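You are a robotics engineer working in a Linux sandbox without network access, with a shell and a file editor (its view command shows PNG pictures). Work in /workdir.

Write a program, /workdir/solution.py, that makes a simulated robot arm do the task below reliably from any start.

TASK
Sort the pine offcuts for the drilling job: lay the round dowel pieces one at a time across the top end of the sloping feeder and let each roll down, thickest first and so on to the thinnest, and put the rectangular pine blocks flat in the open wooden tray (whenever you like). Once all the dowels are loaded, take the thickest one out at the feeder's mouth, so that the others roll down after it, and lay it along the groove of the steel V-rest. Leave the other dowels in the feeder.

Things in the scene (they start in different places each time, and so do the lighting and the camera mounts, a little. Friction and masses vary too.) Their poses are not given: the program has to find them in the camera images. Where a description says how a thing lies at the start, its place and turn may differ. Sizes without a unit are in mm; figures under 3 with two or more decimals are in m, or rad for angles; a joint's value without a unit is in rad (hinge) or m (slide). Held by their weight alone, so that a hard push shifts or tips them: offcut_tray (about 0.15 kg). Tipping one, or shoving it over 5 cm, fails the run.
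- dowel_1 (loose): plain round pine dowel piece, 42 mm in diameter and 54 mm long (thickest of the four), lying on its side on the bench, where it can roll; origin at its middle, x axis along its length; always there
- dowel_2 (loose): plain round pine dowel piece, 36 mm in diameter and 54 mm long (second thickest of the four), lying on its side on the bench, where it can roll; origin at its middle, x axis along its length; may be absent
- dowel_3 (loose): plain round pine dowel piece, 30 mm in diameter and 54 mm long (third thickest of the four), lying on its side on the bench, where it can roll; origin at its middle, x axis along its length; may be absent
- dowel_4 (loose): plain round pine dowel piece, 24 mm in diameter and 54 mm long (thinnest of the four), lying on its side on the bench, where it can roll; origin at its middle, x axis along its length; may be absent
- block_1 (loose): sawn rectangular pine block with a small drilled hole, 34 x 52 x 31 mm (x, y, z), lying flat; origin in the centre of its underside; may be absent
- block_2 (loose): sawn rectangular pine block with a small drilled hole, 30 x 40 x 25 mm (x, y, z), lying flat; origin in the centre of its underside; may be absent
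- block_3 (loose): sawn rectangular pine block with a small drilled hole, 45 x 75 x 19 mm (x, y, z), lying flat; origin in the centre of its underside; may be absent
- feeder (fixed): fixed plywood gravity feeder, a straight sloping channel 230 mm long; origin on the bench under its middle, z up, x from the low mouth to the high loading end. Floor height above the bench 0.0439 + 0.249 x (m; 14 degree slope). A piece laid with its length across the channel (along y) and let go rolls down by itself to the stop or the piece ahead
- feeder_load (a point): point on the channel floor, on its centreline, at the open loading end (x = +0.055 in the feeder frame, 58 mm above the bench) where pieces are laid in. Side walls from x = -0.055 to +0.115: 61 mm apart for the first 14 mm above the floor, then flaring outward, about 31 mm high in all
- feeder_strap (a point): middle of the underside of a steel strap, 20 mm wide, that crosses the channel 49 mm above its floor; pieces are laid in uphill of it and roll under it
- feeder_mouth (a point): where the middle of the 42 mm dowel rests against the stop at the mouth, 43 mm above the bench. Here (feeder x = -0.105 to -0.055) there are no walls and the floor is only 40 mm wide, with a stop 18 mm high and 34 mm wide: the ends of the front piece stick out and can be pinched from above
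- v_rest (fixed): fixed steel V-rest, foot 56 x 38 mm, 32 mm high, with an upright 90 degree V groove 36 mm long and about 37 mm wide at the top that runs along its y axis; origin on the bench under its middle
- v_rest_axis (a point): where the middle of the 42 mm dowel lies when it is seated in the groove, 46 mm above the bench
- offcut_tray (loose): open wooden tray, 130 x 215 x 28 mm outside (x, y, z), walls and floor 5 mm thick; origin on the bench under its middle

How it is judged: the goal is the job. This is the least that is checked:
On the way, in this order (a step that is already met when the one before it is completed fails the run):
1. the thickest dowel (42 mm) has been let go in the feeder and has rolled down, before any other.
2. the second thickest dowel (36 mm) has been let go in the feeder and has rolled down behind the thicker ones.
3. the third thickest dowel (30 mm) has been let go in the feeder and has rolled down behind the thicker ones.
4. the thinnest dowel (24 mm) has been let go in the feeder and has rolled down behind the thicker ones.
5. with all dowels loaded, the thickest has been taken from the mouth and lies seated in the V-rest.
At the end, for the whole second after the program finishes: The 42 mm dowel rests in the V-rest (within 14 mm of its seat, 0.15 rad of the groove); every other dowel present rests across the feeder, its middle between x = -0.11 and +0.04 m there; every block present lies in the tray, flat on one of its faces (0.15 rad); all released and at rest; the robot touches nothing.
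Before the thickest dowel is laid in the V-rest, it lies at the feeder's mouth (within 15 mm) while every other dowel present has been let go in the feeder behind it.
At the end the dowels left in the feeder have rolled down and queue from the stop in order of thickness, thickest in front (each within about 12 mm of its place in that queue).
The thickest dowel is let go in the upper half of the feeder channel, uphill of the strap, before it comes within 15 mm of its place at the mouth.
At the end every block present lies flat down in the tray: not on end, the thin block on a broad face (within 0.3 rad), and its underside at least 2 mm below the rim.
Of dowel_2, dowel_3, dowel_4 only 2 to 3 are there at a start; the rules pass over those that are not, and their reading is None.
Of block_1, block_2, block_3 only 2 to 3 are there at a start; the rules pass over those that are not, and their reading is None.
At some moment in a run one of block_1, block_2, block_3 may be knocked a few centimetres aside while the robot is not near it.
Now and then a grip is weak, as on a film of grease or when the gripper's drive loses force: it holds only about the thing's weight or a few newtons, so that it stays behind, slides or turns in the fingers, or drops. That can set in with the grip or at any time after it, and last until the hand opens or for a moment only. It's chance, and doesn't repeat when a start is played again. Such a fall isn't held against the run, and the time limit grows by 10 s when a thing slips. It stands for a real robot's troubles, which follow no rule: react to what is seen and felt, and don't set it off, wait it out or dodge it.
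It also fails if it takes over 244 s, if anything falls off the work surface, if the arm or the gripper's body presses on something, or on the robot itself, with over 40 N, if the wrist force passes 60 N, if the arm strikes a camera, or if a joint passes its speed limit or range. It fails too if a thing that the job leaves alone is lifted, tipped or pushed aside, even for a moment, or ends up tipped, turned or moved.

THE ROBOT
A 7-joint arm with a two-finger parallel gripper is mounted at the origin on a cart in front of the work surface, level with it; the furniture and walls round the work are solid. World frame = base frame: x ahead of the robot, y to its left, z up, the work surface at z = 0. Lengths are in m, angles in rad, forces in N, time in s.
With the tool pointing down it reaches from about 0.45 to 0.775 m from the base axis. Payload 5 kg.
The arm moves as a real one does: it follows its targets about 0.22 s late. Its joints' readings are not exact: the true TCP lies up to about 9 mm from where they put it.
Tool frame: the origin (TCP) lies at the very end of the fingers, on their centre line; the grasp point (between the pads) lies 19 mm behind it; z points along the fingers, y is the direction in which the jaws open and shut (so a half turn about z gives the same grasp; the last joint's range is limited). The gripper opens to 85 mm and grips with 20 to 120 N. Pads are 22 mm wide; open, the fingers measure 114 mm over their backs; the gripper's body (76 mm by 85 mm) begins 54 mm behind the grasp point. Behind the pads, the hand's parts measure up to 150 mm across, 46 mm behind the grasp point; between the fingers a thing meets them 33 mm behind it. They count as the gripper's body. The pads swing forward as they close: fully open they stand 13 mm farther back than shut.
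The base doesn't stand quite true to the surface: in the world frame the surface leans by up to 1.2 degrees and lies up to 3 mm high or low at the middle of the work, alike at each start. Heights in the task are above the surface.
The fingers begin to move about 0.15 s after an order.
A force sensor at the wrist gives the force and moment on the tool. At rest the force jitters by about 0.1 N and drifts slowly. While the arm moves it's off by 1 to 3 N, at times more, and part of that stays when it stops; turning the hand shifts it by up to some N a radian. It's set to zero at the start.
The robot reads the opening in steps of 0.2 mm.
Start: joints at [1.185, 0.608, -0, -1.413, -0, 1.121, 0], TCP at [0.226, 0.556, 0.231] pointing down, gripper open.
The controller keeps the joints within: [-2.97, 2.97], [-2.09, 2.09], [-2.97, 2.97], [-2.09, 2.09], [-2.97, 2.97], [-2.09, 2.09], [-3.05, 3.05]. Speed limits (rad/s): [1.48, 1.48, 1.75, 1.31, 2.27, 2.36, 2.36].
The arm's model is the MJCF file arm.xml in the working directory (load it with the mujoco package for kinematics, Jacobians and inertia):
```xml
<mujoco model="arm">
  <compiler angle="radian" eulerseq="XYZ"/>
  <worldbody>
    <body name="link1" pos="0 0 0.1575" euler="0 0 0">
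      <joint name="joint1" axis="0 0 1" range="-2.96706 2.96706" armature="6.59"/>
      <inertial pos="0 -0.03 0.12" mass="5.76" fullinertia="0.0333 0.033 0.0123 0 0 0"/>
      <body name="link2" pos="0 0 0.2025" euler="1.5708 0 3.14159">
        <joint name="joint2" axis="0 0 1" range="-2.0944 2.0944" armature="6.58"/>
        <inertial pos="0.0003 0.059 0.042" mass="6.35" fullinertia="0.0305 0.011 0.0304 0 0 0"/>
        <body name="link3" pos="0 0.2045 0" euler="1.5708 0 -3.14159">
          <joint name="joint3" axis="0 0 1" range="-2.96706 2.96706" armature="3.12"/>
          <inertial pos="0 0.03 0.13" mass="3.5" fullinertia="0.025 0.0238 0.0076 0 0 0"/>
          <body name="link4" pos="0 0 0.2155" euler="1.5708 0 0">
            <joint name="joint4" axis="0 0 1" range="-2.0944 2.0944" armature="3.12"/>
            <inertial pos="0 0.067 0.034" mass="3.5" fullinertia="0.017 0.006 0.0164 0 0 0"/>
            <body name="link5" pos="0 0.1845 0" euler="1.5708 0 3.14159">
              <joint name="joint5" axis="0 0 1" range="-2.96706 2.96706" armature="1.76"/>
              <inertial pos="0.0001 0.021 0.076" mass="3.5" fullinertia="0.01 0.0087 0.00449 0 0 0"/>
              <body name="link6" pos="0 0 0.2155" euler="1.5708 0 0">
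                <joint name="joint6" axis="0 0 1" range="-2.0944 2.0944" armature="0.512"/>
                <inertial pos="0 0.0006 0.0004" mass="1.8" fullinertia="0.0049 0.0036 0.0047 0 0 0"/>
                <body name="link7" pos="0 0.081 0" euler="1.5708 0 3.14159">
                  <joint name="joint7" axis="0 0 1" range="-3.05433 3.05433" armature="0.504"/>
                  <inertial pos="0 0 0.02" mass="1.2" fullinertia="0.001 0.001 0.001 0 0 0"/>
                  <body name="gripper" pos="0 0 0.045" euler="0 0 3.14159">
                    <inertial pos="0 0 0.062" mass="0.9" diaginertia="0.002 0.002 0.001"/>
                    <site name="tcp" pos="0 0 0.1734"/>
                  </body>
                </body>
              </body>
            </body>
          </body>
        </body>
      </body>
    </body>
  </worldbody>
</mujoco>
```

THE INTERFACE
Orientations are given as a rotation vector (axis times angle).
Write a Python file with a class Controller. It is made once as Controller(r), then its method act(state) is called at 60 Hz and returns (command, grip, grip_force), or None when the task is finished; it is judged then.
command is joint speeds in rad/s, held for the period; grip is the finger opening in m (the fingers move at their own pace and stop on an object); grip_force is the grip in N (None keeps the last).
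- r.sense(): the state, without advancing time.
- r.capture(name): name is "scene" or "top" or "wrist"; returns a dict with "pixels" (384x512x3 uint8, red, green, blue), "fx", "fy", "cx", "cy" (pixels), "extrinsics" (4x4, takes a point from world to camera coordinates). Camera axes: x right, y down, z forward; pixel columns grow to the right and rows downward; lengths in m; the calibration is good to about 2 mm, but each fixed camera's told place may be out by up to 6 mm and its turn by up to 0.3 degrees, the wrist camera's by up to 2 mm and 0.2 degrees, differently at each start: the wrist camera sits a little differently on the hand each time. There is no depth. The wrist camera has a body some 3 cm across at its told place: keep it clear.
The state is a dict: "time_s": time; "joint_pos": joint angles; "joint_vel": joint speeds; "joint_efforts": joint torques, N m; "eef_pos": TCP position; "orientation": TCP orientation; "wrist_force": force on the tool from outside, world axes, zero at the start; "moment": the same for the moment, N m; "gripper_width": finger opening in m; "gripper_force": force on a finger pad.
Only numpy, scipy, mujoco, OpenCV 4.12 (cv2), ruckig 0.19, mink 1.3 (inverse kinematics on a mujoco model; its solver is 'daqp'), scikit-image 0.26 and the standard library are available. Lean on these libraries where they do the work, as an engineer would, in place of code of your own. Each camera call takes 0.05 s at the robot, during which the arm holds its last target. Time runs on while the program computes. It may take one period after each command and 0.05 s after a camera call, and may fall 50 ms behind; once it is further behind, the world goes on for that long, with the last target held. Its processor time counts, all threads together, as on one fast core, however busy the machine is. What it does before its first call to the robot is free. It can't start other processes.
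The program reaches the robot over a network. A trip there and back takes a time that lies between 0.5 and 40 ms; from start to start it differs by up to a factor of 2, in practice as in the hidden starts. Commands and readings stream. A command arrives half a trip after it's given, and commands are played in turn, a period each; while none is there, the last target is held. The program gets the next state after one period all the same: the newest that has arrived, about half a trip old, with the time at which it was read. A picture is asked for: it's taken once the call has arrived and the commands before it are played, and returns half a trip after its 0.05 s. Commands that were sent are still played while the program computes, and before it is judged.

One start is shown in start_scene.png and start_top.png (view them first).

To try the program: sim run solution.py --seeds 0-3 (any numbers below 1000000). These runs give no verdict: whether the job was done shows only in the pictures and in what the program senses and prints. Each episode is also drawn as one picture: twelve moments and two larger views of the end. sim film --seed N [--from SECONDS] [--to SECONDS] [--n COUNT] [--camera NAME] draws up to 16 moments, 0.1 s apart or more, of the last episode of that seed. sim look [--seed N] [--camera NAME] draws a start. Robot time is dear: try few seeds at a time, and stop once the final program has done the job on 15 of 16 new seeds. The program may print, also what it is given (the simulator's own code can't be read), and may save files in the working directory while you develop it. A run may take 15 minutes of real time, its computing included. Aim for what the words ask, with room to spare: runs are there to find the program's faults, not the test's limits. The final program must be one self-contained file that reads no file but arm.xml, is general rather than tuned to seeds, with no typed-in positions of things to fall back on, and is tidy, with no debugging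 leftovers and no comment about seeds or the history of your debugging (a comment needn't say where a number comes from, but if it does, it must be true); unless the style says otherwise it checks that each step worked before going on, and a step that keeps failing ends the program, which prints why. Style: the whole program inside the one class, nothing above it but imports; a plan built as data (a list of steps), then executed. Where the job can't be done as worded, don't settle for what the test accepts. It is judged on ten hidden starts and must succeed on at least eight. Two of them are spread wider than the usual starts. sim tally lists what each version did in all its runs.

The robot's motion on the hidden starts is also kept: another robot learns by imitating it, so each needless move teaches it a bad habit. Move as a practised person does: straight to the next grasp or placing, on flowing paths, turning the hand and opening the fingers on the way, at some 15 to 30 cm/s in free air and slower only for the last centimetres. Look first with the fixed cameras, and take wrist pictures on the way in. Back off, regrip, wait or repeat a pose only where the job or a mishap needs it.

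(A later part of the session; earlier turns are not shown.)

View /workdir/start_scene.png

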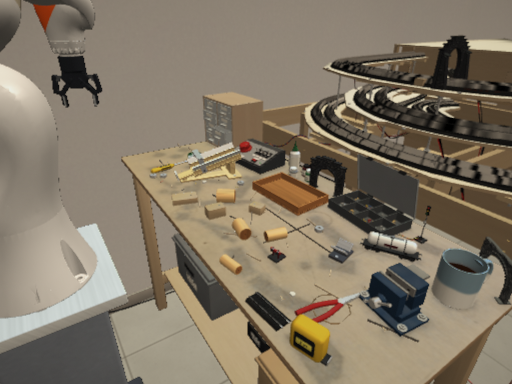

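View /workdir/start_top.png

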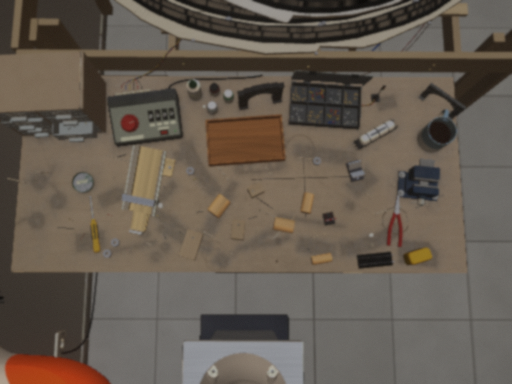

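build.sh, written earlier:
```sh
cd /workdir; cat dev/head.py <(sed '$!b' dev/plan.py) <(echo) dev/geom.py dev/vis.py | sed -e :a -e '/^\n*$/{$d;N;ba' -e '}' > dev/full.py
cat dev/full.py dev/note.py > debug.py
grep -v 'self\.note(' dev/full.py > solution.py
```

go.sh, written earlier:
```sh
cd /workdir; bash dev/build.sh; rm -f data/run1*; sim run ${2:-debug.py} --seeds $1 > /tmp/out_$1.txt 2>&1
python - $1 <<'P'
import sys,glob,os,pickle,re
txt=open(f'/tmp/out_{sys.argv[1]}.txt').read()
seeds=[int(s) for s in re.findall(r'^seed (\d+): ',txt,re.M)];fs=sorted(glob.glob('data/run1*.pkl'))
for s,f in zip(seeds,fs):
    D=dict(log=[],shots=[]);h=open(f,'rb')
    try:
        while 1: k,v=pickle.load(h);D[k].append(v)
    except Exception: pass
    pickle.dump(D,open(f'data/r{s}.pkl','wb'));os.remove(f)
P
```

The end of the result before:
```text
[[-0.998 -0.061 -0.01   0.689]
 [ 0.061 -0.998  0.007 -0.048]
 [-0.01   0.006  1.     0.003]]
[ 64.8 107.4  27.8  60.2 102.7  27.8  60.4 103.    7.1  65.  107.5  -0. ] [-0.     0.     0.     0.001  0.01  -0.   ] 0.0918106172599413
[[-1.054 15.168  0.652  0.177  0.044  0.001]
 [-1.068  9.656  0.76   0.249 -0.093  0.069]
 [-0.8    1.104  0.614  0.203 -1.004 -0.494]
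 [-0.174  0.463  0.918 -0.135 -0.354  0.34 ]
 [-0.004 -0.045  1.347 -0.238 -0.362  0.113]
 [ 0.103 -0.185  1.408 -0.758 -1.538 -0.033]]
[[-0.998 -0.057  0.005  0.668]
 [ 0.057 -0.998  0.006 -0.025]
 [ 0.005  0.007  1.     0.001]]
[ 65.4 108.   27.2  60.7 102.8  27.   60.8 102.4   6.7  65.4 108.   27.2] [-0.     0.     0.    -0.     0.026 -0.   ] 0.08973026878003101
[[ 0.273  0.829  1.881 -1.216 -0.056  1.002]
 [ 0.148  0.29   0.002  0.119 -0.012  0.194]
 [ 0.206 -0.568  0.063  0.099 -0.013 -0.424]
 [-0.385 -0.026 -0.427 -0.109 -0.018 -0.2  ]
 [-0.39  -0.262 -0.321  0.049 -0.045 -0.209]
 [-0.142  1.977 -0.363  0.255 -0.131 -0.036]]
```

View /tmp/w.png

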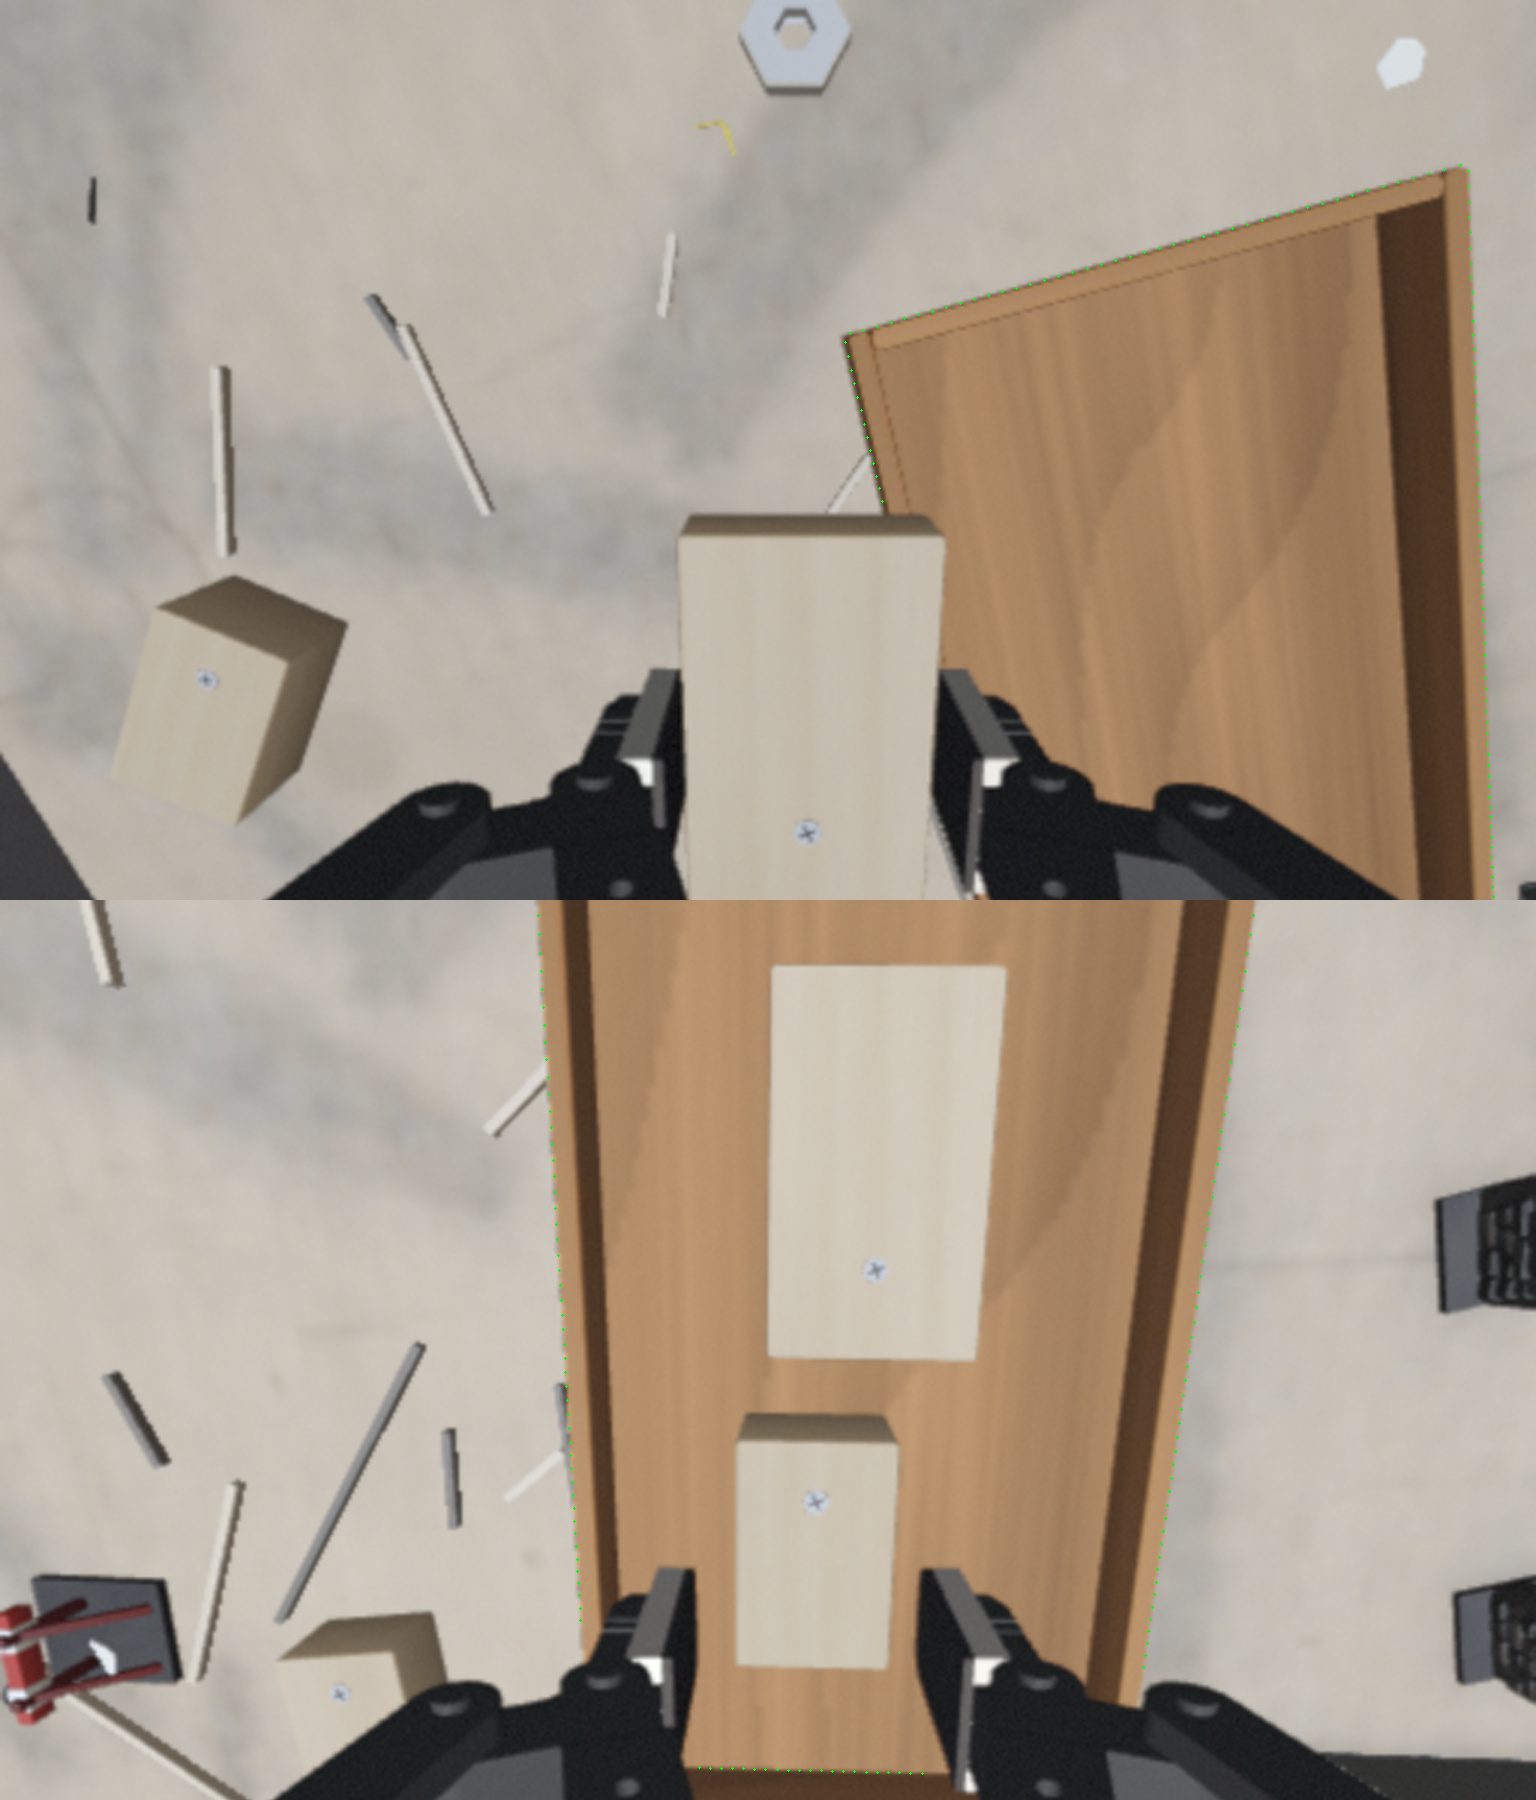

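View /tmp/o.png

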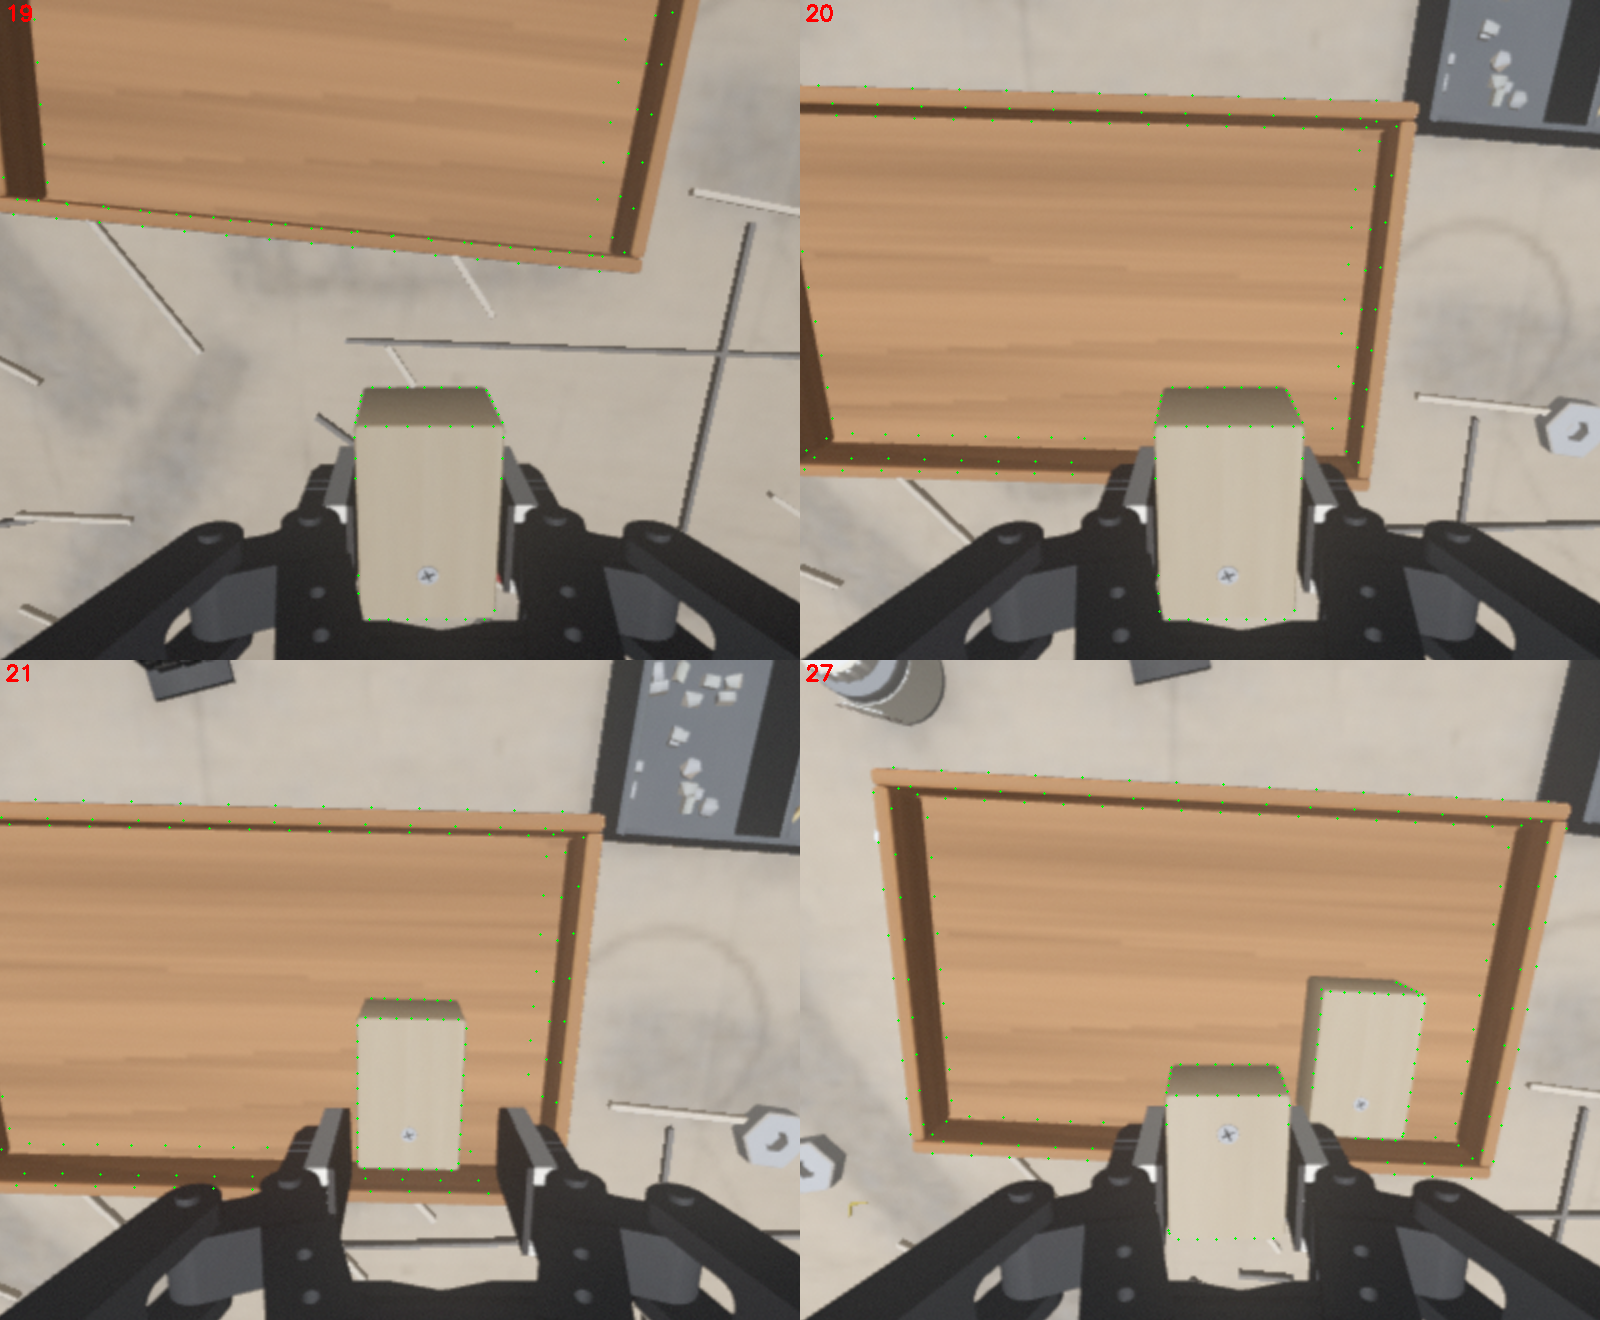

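```bash
cd /workdir && cat dev/build.sh dev/go.sh && cat dev/head.py dev/plan.py
```

```bash
cd /workdir && cat dev/geom.py dev/note.py; wc dev/*.py
```

```bash
cd /workdir && cat dev/vis.py
```

```text
cd /workdir; cat dev/head.py <(sed '$!b' dev/plan.py) <(echo) dev/geom.py dev/vis.py | sed -e :a -e '/^\n*$/{$d;N;ba' -e '}' > dev/full.py
cat dev/full.py dev/note.py > debug.py
grep -v 'self\.note(' dev/full.py > solution.py
cd /workdir; bash dev/build.sh; rm -f data/run1*; sim run ${2:-debug.py} --seeds $1 > /tmp/out_$1.txt 2>&1
python - $1 <<'P'
import sys,glob,os,pickle,re
txt=open(f'/tmp/out_{sys.argv[1]}.txt').read()
seeds=[int(s) for s in re.findall(r'^seed (\d+): ',txt,re.M)];fs=sorted(glob.glob('data/run1*.pkl'))
ends={int(s):float(t) for s,t in re.findall(r'^seed (\d+): .*?\(([\d.]+) s[,)]',txt,re.M)};R=[]
for f in fs:
    D=dict(log=[],shots=[]);h=open(f,'rb')
    try:
        while 1: k,v=pickle.load(h);D[k].append(v)
    except Exception: pass
    R.append(D);os.remove(f)
for s,D in zip(sorted(ends,key=ends.get),sorted(R,key=lambda D:D['log'][-1][0]['time_s'])): pickle.dump(D,open(f'data/r{s}.pkl','wb'))
P
import functools
import itertools
import time
from collections import deque
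from types import SimpleNamespace

import cv2
import mink
import mujoco
import numpy as np
import ruckig
from scipy.optimize import linear_sum_assignment
from scipy.signal import fftconvolve
from scipy.spatial.transform import Rotation
from skimage.feature import peak_local_max


class Controller:
    """Loads the dowels into the feeder, stows the blocks and seats the thickest dowel.

    The fixed cameras find the things and a plan is drawn up as a list of steps. Each step is a
    generator that is resumed once per control period: it aims the hand, refines poses by fitting
    edge models to wrist pictures taken on the way in, and raises RuntimeError on a mishap.

    A hand pose is [x, y, z, yaw, roll, pitch] of the TCP; all angles zero is pointing down with the
    camera on the +x side. A thing has a 4x4 pose T; pieces have their origin at their middle.
    """

    class Thing(SimpleNamespace):
        __eq__, __ne__ = object.__eq__, object.__ne__

    DT = 1 / 60
    DOWEL_DIAMETERS = (0.042, 0.036, 0.030, 0.024)
    DOWEL_LENGTH = 0.054
    BLOCK_SIZES = ((0.034, 0.052, 0.031), (0.030, 0.040, 0.025), (0.045, 0.075, 0.019))
    TRAY_SIZE, TRAY_WALL = (0.130, 0.215, 0.028), 0.005
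    SEAT_HEIGHT = 0.046
    SLOPE = np.arctan(0.249)
    STOP_AT, LOAD_AT = -0.1088, 0.068       # along the channel floor, from its middle
    MAP_CORNER, MAP_CELL, MAP_SHAPE = (0.2, -0.7), 0.002, (350, 700)
    CLUTTER_HEIGHT = 0.04
    DOWN = np.diag([1.0, -1.0, -1.0, 1.0])
    JOINT_SPEEDS = np.array([1.48, 1.48, 1.75, 1.31, 2.27, 2.36, 2.36])
    CRUISE = 0.28
    GRIP_FORCE = 22.0
    MAX_TILT = 0.9
    ATTEMPTS = 8

    def __init__(self, r):
        cv2.setNumThreads(1)
        self.model = mujoco.MjModel.from_xml_path("arm.xml")
        self.data = mujoco.MjData(self.model)
        self.arm = mink.Configuration(self.model)
        self.reach_task = mink.FrameTask("tcp", "site", position_cost=1.0, orientation_cost=0.5)
        self.elbow_task = mink.PostureTask(self.model, [0, 0, 0.02, 0, 0, 0, 0])
        self.elbow_task.set_target(np.zeros(7))
        self.limits = [mink.ConfigurationLimit(self.model, min_distance_from_limits=0.03)]
        self.profile = ruckig.Ruckig(6, self.DT)
        self.path, self.next_point = ruckig.InputParameter(6), ruckig.OutputParameter(6)
        self.path.max_acceleration = [1.0, 1.0, 1.2, 5.0, 2.5, 2.5]
        self.path.max_jerk = [8.0, 8.0, 10.0, 40.0, 20.0, 20.0]

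        self.robot = r
        self.state = r.sense()
        self.mount = np.linalg.inv(r.capture("wrist")["extrinsics"] @ self.hand())
        self.arm.update(self.state["joint_pos"])
        self.halt(self.hand())
        self.grip = 0.085
        self.pad_centre = 0.0
        self.forces = deque(maxlen=20)
        self.things, self.dowels, self.blocks, self.queue = [], [], [], []
        self.held = self.in_hand = self.held_width = self.check = None
        self.camera_shift = {"top": np.zeros(3), "scene": np.zeros(3)}
        self.bench_height, self.wrist_bench = 0.0, None
        self.job = self.run()

    def act(self, state):
        self.state, self.resumed = state, time.process_time()
        self.forces.append(state["wrist_force"])
        self.note("tick")
        if next(self.job, "finished") == "finished":
            self.note("end")
            return None
        return self.joint_speeds(), self.grip, self.GRIP_FORCE

    # ---------------------------------------------------------------- the plan

    @staticmethod
    def step(action, piece=None):
        return SimpleNamespace(action=action, piece=piece, done=False, failures=0)

    def make_plan(self):
        """Dowels by thickness, then the blocks starting next to the feeder, then the V-rest."""
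        blocks = sorted(self.blocks, key=lambda b: np.linalg.norm(b.T[:2, 3] - self.feeder.T[:2, 3]))
        return ([self.step(self.load, dowel) for dowel in self.dowels]
                + [self.step(self.stow, block) for block in blocks]
                + [self.step(self.seat, self.dowels[0]), self.step(self.inspect)])

    def run(self):
        """Survey, plan, and work on the first open step until none is left."""
        try:
            yield from self.survey()
        except RuntimeError as mishap:
            print(f"Stopped: {mishap}")
            return
        self.plan = self.make_plan()
        while step := next((s for s in self.plan if not s.done), None):
            self.note("step", step.action.__name__, step.piece and step.piece.name)
            try:
                for _ in step.action(step.piece):
                    yield
                    yield from self.supervise()
                step.done = True
            except RuntimeError as mishap:
                step = next(s for s in self.plan if not s.done)
                step.failures += 1
                print(f"{self.state['time_s']:.1f} s, {step.action.__name__}: {mishap}")
                if step.failures >= self.ATTEMPTS:
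                    print("Stopped: this step keeps failing")
                    break
                self.brake()
        else:
            print("Done")
        yield from self.until(lambda: not self.moving())

    def supervise(self):
        """Watch the grip, and check the last placing once it is due, while the hand moves on."""
        if self.held is not None and self.state["gripper_width"] < self.held_width - 0.005:
            piece = self.let_go()
            piece.lost = True
            raise RuntimeError(f"the {piece.name} slipped out")
        if self.check and self.state["time_s"] >= self.check.due:
            check, self.check = self.check, None
            if not (yield from check.test(check.piece)):
                check.piece.lost, check.step.done = True, False
                raise RuntimeError(f"the {check.piece.name} is not in its place")

    def check_later(self, test, piece, delay):
        step = next(s for s in self.plan if not s.done)
        self.check = SimpleNamespace(test=test, piece=piece, step=step, due=self.state["time_s"] + delay)

    def load(self, dowel):
        """Lay a dowel across the top end of the feeder and let it roll down."""
        self.queue = [d for d in self.queue if d is not dowel]
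        if dowel.lost:
            yield from self.relocate(dowel)
        if self.held is not None or not self.is_at(dowel, self.queue_pose(dowel), 0.012):
            yield from self.fetch(dowel, by_ends=False, next_yaw=self.heading(self.feeder.T) + np.pi / 2)
            yield from self.put(self.feeder, self.hand_at_feeder, opening=0.012)
            self.check_later(self.rolled_down, dowel, 0.75)
        self.line_up(self.queue + [dowel])

    def stow(self, block):
        """Lay a block flat in the tray."""
        if block.lost:
            yield from self.relocate(block)
        if block not in self.things:
            print(f"What looked like the {block.name} from afar is none")
        elif self.held is not None or not self.is_stowed(block):
            yield from self.fetch(block)
            views = [self.look("scene"), self.look("top")] if self.stowed() else []
            self.lift()
            yield from self.follow_stowed(views)
            slot = yield from self.free_slot()
            yield from self.put(self.tray, lambda: self.hand_to_lay(self.tray.T @ slot), opening=0.008)
            self.check_later(self.lies_in_tray, block, 0.3)

    def seat(self, dowel):
        """Take the thickest dowel from the feeder's mouth and lay it in the V-rest."""
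        behind = self.dowels[1:]
        if dowel.lost:
            yield from self.relocate(dowel)
            self.line_up(self.dowels if self.is_at(dowel, self.queue_pose(dowel), 0.012) else behind)
        if self.held is not None or not self.is_at(dowel, self.seat_pose(), 0.008):
            yield from self.fetch(dowel, by_ends=True)
            if dowel in self.queue:
                self.aim(self.frame(0.045 * self.channel()[:3, 2]) @ self.commanded(), 0.2)
                yield from self.until(lambda: self.remaining() < 0.025)
                self.line_up(behind)
            yield from self.put(self.rest, lambda: self.hand_to_lay(self.seat_pose()), opening=0.018)
            self.check_later(self.lies_in_rest, dowel, 0.4)

    def inspect(self, _):
        """See that the queue has moved up and that no block was overlooked."""
        yield from self.until(lambda: self.check is None and not self.moving())
        views = [self.look("scene"), self.look("top")]
        yield from self.follow_stowed(views)
        for step in self.plan:
            if step.piece in self.stowed() and not self.still_stowed(step.piece, views):
                step.piece.lost, step.done = True, False
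                raise RuntimeError(f"the {step.piece.name} has left its place")
        known = len(self.blocks)
        yield from self.find_blocks(views)
        if len(self.blocks) > known:
            self.plan[-1:-1] = [self.step(self.stow, block) for block in self.blocks[known:]]
            raise RuntimeError("a block is still on the bench")
        front = self.queue[0]
        score, T = yield from self.search(front, [front.T], self.grid(0.015, 0.003), views[1:],
                                          self.level_sigma(front.T, 0.005, 0, 0.05))
        self.note("front", score, (T - front.T)[:3, 3])
        if score < 0.3:
            raise RuntimeError(f"the {front.name} is not at the feeder's mouth")

    # ---------------------------------------------------------------- where things belong

    def channel(self):
        return self.feeder.T @ self.feeder.channel

    def channel_pose(self, dowel, along):
        """Pose of a dowel that lies across the channel this far up the slope."""
        centre = self.apply(self.channel(), np.array([along, 0, dowel.size[1] / 2]))
        return self.frame(centre, (0, 0, self.heading(self.feeder.T) + np.pi / 2))

    def queue_pose(self, dowel):
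        """Where a dowel comes to rest behind the thicker ones in the feeder."""
        radii = np.array([d.size[1] / 2 for d in self.queue if d.size[1] > dowel.size[1]] + [dowel.size[1] / 2])
        return self.channel_pose(dowel, self.STOP_AT + radii[0] + 2 * np.sqrt(radii[1:] * radii[:-1]).sum())

    def line_up(self, dowels):
        self.queue = dowels
        for dowel in dowels:
            dowel.T = self.queue_pose(dowel)

    def seat_pose(self):
        return self.rest.T @ self.frame((0, 0, self.SEAT_HEIGHT), (0, 0, np.pi / 2))

    @staticmethod
    def is_at(dowel, T, tolerance):
        return np.linalg.norm(dowel.T[:3, 3] - T[:3, 3]) < tolerance and abs(dowel.T[:3, 0] @ T[:3, 0]) > 0.98

    @staticmethod
    def lies_well(piece, T):
        """A dowel is on its side; a block is on neither an end nor a thin edge."""
        if piece.kind == "dowel":
            return abs(T[2, 0]) < 0.7
        return piece.size[np.abs(T[2, :3]).argmax()] < 0.036

    def is_stowed(self, block):
        underside = block.T[2, 3] - self.rest_height(block, block.T) - self.tray.T[2, 3]
        return (all(self.in_tray(p) for p in self.apply(block.T, self.corners(block.size / 2 - 0.003)))
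                and self.lies_well(block, block.T) and np.abs(block.T[2, :3]).max() > 0.99
                and underside < self.TRAY_WALL + 0.01)

    def stowed(self):
        return [b for b in self.others(None) if b.kind == "block" and self.in_tray(b.T[:3, 3])]

    def rolled_down(self, dowel):
        """It is seen in the queue or, if the strap hides it there, is nowhere further up."""
        score, T = yield from self.find_in_channel(dowel, self.look("wrist"))
        self.note("rolled", score, (T - dowel.T)[:3, 3])
        return score < 0.58 or self.is_at(dowel, T, 0.012)

    def lies_in_tray(self, block):
        found = yield from self.sight(block, self.look("wrist"), 0.008, lean=0.05)
        return found and self.is_stowed(block)

    def lies_in_rest(self, dowel):
        found = yield from self.sight(dowel, self.look("wrist"), 0.008, lean=0.05)
        return found and self.is_at(dowel, self.seat_pose(), 0.01)

    # ---------------------------------------------------------------- keeping track with the wrist camera

    def sight(self, thing, view, reach, lean=0.0):
        """Correct a thing's pose from a wrist picture. Returns whether it was seen."""
        large = thing.radius > 0.1
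        turn = (0 if thing.sighted else 0.02, 0.02) if large else (0.1, 0.1)
        ray = thing.T[:3, 3] - view.eye
        rises = (0,) if not large else (0, -0.003, 0.003) if thing.sighted else (0, -0.005, 0.005)
        poses = [self.frame(rise * ray / ray[2]) @ T for rise in rises for T in self.turns(thing.T, *turn)]
        score, T = yield from self.search(
            thing, poses, self.grid(reach, 0.002), [view],
            self.level_sigma(thing.T, 0.01, 0.004, 0.1, 0.008 if large else lean), tries=2 if large else 1)
        error = (T - thing.T)[:3, 3]
        self.note("sight", thing.name, score, error * 1000, T[:3, 3], self.heading(T))
        if score < (0.4 if thing.kind == "fixture" else 0.5):
            return False
        if not thing.sighted and thing.kind == "fixture":
            self.shift_survey(error)
        if thing is self.feeder:
            for dowel in self.queue:
                dowel.T = T @ np.linalg.inv(thing.T) @ dowel.T
        thing.T, thing.sighted = T, True
        return True

    def shift_survey(self, error):
        """What the fixed cameras got wrong about one thing, they got wrong about the others."""
        for thing in self.things:
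            if not thing.sighted:
                thing.T = self.frame(error) @ thing.T
        self.room_corner = self.room_corner + error[:2]
        self.bench_height += error[2]
        self.camera_shift = {name: shift + error for name, shift in self.camera_shift.items()}

    def confirm_size(self, piece, view, reach):
        """First close look at a piece: take another, unclaimed size if that fits clearly better."""
        if piece.kind == "dowel":
< truncated lines 314-658 >
...ints[:, 1]) - 0.59) > 0.11] = -1
        yaw = self.coordinates(hand)[3] + (np.pi / 2 if abs(level[1]) > 0.7 else 0)
        cloud = self.hand_cloud(round(self.held_width, 3) + 0.014)
        for k in np.argsort(-merit)[:300]:
            spot = self.frame(points[k], (0, 0, yaw))
            hand = self.hand_to_lay(spot)
            if self.reachable(hand) and self.clearance(cloud, hand, self.way_down(hand), None, 0.01) >= 0.01:
                return spot
            yield from self.share_time()
        raise RuntimeError(f"there is nowhere to set the {self.held.name} down")

    # ---------------------------------------------------------------- picking and placing

    def fetch(self, piece, by_ends=False, next_yaw=None):
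        """Get a piece into the hand. If the only possible hold won't do for what comes next, set
        the piece down in the clear and take it again."""
        for _ in range(4):
            if self.held is None:
                yield from self.pick(piece, by_ends, next_yaw)
            if self.held_well(by_ends):
                return
            self.lift()
            spot = yield from self.clear_spot()
            yield from self.put(None, lambda: self.hand_to_lay(spot), opening=0.014)
        raise RuntimeError(f"no usable hold on the {piece.name}")

    def pick(self, piece, by_ends, next_yaw):
        """Sweep to a piece, correcting the aim from two pictures on the way in, and grip it."""
        for early in (True, False):
            grasp = yield from self.choose_grasp(piece, by_ends, next_yaw)
            goal = self.grasp_pose(piece, grasp)
            standoff = 2 * self.rest_height(piece, piece.T) + (0.03 if early else 0.003)
            yield from self.approach(goal, goal[:3, 2], standoff, 0.04, grasp.opening)
            if early:
                yield from self.until(lambda: self.check is None and self.in_view(piece.T[:3, 3], 0.07))
            else:
                yield from self.until(self.nearly_there)
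            before = piece.T
            yield from self.sight_piece(piece, self.look("wrist"), 0.01 if piece.sighted else 0.024)
        if np.linalg.norm((piece.T - before)[:2, 3]) > 0.01 or piece.T[:3, grasp.axis] @ before[:3, grasp.axis] < 0.97:
            raise RuntimeError(f"the {piece.name} has moved")
        if (yield from self.descend(self.grasp_pose(piece, grasp), 0.0, 5.0)) > 0.006:
            yield from self.back_off(0.05)
            raise RuntimeError(f"the fingers were stopped above the {piece.name}")
        width = yield from self.close_fingers(grasp.width)
        self.note("gripped", width, self.state["gripper_force"], self.state["wrist_force"])
        if abs(width - grasp.width) > 0.003:
            self.grip = grasp.opening
            yield from self.pause(0.35)
            yield from self.back_off(0.07)
            piece.lost = True
            raise RuntimeError(f"the fingers closed to {width * 1000:.0f} mm on the {piece.name}")
        self.held, self.held_width = piece, width
        self.in_hand = np.linalg.inv(self.hand()) @ piece.T
        self.in_hand[1, 3] = self.pad_centre

    def put(self, fixture, target, opening):
        """Carry the held piece to the hand pose target(), set it down by feel and withdraw."""
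        seen = not fixture
        goal = target()
        for early in (True, False):
            if not self.reachable(goal):
                raise RuntimeError(f"the hand cannot get the {self.held.name} to its place")
            yield from self.approach(goal, self.way_down(goal), 0.05 if early else 0.034, 0.01)
            yield from self.until((lambda: self.in_view(goal[:3, 3], 0.0)) if early else self.nearly_there)
            view = self.look("wrist")
            if fixture:
                seen |= yield from self.sight(fixture, view, 0.006 if fixture.sighted else 0.018)
            yield from self.sight_held(view)
            goal = target()
            if fixture is self.tray:
                yield from self.follow_stowed([view])
                solids = self.solids_of(self.stowed())
                if solids and self.distance(self.apply(goal, self.load_cloud()), solids).min() < 0.001:
                    raise RuntimeError("the chosen place in the tray is taken")
            if fixture is self.feeder and not self.held_well(by_ends=False):
                raise RuntimeError(f"the {self.held.name} has turned in the fingers")
        if not seen:
            raise RuntimeError(f"the {fixture.name} is not to be seen")
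        if (yield from self.descend(goal, 0.006, 2.5)) > 0.009:
            yield from self.back_off(0.05)
            raise RuntimeError(f"the {self.held.name} was stopped above its place")
        width = self.state["gripper_width"]
        self.let_go()
        self.grip = min(width + opening, 0.085)
        yield from self.until(lambda: self.state["gripper_width"] > width + 0.002, 1.0)
        yield from self.back_off(0.07)

    def let_go(self):
        piece, self.held = self.held, None
        piece.T = self.hand() @ self.in_hand
        if piece.kind == "dowel":
            piece.T = self.frame(piece.T[:3, 3], (0, 0, self.heading(piece.T)))
        return piece

    def close_fingers(self, expected):
        """Close briskly to near the expected width and gently from there, since the pads swing
        forward and would press the piece into its support. Returns the opening at which they stop."""
        for width in np.arange(expected + 0.005, expected - 0.008, -0.001):
            self.grip = width
            yield
        self.grip = 0.0
        widths = deque(maxlen=5)
        for _ in range(90):
            yield
            widths.append(self.state["gripper_width"])
            if len(widths) == 5 and np.ptp(widths) < 0.0003 and widths[-1] < expected + 0.003:
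                break
        return widths[-1]

    # ---------------------------------------------------------------- moving

    def hand(self):
        return self.frame(self.state["eef_pos"], self.state["orientation"])

    def commanded(self):
        return self.from_coordinates(self.path.current_position)

    def from_coordinates(self, pose):
        return self.frame(pose[:3], Rotation.from_euler("ZXY", pose[3:]).as_rotvec()) @ self.DOWN

    @staticmethod
    def near_azimuth(yaw, T):
        """Yaw counted from the arm's own direction, which keeps the last joint in its range."""
        azimuth = np.arctan2(T[1, 3], T[0, 3])
        return azimuth + (yaw - azimuth + np.pi) % (2 * np.pi) - np.pi

    def coordinates(self, hand):
        yaw, roll, pitch = Rotation.from_matrix((hand @ self.DOWN)[:3, :3]).as_euler("ZXY")
        return np.array([*hand[:3, 3], self.near_azimuth(yaw, hand), roll, pitch])

    def aim(self, hand, speed=CRUISE, rise_first=False):
        """Head for a new goal; the motion under way blends into it."""
        self.line = None
        self.path.target_position = self.coordinates(hand)
        modes = [ruckig.Synchronization.Time] * 6
        if rise_first:
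            modes[2] = ruckig.Synchronization.No
        self.path.per_dof_synchronization = modes
        way = np.subtract(self.path.target_position[:3], self.path.current_position[:3])
        share = (np.abs(way).max() + 1e-9) / (np.linalg.norm(way) + 1e-9)
        self.path.max_velocity = [speed * share] * 3 + [1.6, 0.7, 0.7]

    def glide(self):
        """Once near the line of approach, move the aim down it ever more slowly. It passes the
        standoff only when the hand is on the line."""
        line = self.line
        height, off = self.on_line(self.commanded())
        if line.gap is None:
            if off > 0.025:
                return
            line.gap = max(height - 0.1 * abs(self.path.current_velocity[2]), line.standoff)
        floor = line.stop if off < 0.003 else line.standoff + off
        speed = np.clip(line.creep + 4 * (line.gap - 0.003), line.creep, 0.16)
        line.gap = max(line.gap - speed * self.DT, min(floor, line.gap))
        self.path.target_position = self.coordinates(self.frame(-line.gap * line.way) @ line.goal)
        self.path.per_dof_synchronization = [ruckig.Synchronization.No] * 6
        self.path.max_velocity = [0.22] * 3 + self.path.max_velocity[3:]

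    def halt(self, hand):
        """Put the target at this pose at once, without a ramp."""
        self.path.current_position = self.coordinates(hand)
        self.path.current_velocity = self.path.current_acceleration = [0.0] * 6
        self.aim(hand)

    def brake(self):
        self.aim(self.from_coordinates(self.path.current_position + 0.15 * np.array(self.path.current_velocity)))

    def joint_speeds(self):
        if self.line:
            self.glide()
        self.profile.update(self.path, self.next_point)
        self.next_point.pass_to_input(self.path)
        self.reach_task.set_target(mink.SE3.from_matrix(self.commanded()))
        speeds = mink.solve_ik(self.arm, [self.reach_task, self.elbow_task], self.DT, "daqp",
                               damping=1e-6, limits=self.limits)
        speeds /= max(1.0, np.abs(speeds / self.JOINT_SPEEDS).max() / 0.75)
        self.arm.integrate_inplace(speeds, self.DT)
        return speeds

    def remaining(self):
        """How far the target still has to go; the hand itself trails behind it."""
        return np.linalg.norm(np.subtract(self.path.target_position[:3], self.path.current_position[:3]))

    def moving(self):
        return np.abs((self.path.target_position - self.coordinates(self.hand())) * (1, 1, 1, .1, .1, .1)).max() > 0.0015

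    def until(self, condition, timeout=8.0):
        deadline = self.state["time_s"] + timeout
        while not condition() and self.state["time_s"] < deadline:
            yield

    def pause(self, duration):
        yield from self.until(lambda: False, duration)

    def safe_height(self, a, b):
        """Lowest TCP height at which the hand and its load pass over everything from a to b."""
        tops = np.vstack([self.apply(t.T, t.points if t.kind == "fixture" else self.corners(t.size / 2))
                          for t in self.others(None)])
        way = (b - a)[:2]
        along = np.clip((tops[:, :2] - a[:2]) @ way / (way @ way + 1e-9), 0, 1)
        aside = np.linalg.norm(tops[:, :2] - a[:2] - along[:, None] * way, axis=1)
        heights = (tops[:, 2] - 0.035 * (aside > 0.055))[aside < 0.09]
        hang = 0.0 if self.held is None else max(self.in_hand[2, 3] + self.rest_height(self.held, self.in_hand), 0)
        return heights.max(initial=self.bench_height + self.CLUTTER_HEIGHT) + 0.02 + hang

    @staticmethod
    def way_down(hand):
        """The most nearly downward direction that runs along the faces of the pads."""
        way = hand[2, 1] * hand[:3, 1] - (0, 0, 1)
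        return way / np.linalg.norm(way)

    def lift(self):
        """Start straight up, if the hand is too low to move aside. Returns the height that is clear."""
        start = self.commanded()
        clear, way = self.safe_height(start[:3, 3], start[:3, 3]), self.way_down(start)
        if start[2, 3] < clear - 0.02:
            self.aim(self.frame(way * (clear + 0.02 - start[2, 3]) / way[2]) @ start, 0.22)
        return clear

    def travel(self, goal, opening=None):
        """Up, over and down to a goal in one sweep. Returns once the last leg is under way."""
        start, end = self.commanded()[:3, 3], goal[:3, 3]
        clear = self.lift()
        yield from self.until(lambda: self.path.current_position[2] >= clear - 0.02)
        over = goal.copy()
        over[2, 3] = max(end[2], self.safe_height(start, end))
        self.aim(over, rise_first=over[2, 3] > self.path.current_position[2])
        if opening:
            yield from self.until(lambda: self.hand()[2, 3] > min(clear, over[2, 3]) - 0.025)
            self.grip = opening
        yield from self.until(lambda: self.safe_height(self.commanded()[:3, 3], end) < end[2] + 0.003
                              or self.remaining() < 0.02)
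        self.aim(goal, rise_first=end[2] > self.path.current_position[2])

    def on_line(self, hand):
        """A hand pose's height along the line of approach, and its miss of that line, turn included."""
        offset = (self.line.goal - hand)[:3, 3]
        height = offset @ self.line.way
        turn = np.linalg.norm(cv2.Rodrigues(self.line.goal[:3, :3].T @ hand[:3, :3])[0])
        return height, np.linalg.norm(offset - height * self.line.way) + 0.06 * turn

    def approach(self, goal, way, standoff, creep, opening=None):
        """Sweep over to a goal's line of approach and glide down it as far as the standoff. A small
        correction to the present goal only shifts the line."""
        if self.line and self.line.gap is not None and np.hypot(*self.on_line(goal)) < 0.025:
            gap = max(self.line.gap + (goal - self.line.goal)[:3, 3] @ way, standoff)
            self.grip = opening or self.grip
        else:
            rise = self.safe_height(goal[:3, 3], goal[:3, 3]) - goal[2, 3]
            yield from self.travel(self.frame(-way * max(standoff + 0.015, rise / -way[2])) @ goal, opening)
            gap = None
        self.line = SimpleNamespace(goal=goal, way=way, gap=gap, standoff=standoff, stop=standoff, creep=creep)

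    def in_view(self, point, lowest):
        """Whether a point is near and in the wrist picture above the fingers, or as good as it gets."""
        x, y, z = self.apply(np.linalg.inv(self.hand() @ self.mount), point)
        _, off = self.on_line(self.hand())
        return off < 0.015 or off < 0.11 and abs(x) < 0.55 * z and -0.5 * z < y < lowest * z

    def nearly_there(self):
        height, off = self.on_line(self.hand())
        return off < 0.02 and height < self.line.standoff + 0.045

    def descend(self, goal, beyond, touch):
        """Carry on down to a little beyond the corrected goal, or until the hand feels this force.
        Returns how far short of the goal it stopped."""
        down, line = self.line.way, self.line
        line.gap += (goal - line.goal)[:3, 3] @ down
        line.goal, line.stop = goal, -beyond
        rest, deadline = np.median(self.forces, axis=0), self.state["time_s"] + 5
        while True:
            yield
            short = (goal - self.hand())[:3, 3] @ down
            push = (rest - self.state["wrist_force"]) @ down
            if push > touch + 4 * (short > 0.008):
                self.halt(self.frame(-0.001 * down) @ self.hand())
                break
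            if push < 1.5:
                rest = np.median(self.forces, axis=0)
            if short < 0.0015 - beyond or self.state["time_s"] > deadline:
                break
        self.note("descend", short * 1000, push)
        return short

    def back_off(self, distance):
        """Start back along the pads; returns once the next move may blend in."""
        self.aim(self.frame(-distance * self.way_down(self.commanded())) @ self.commanded(), 0.22)
        yield from self.until(lambda: self.remaining() < 0.6 * distance)
```

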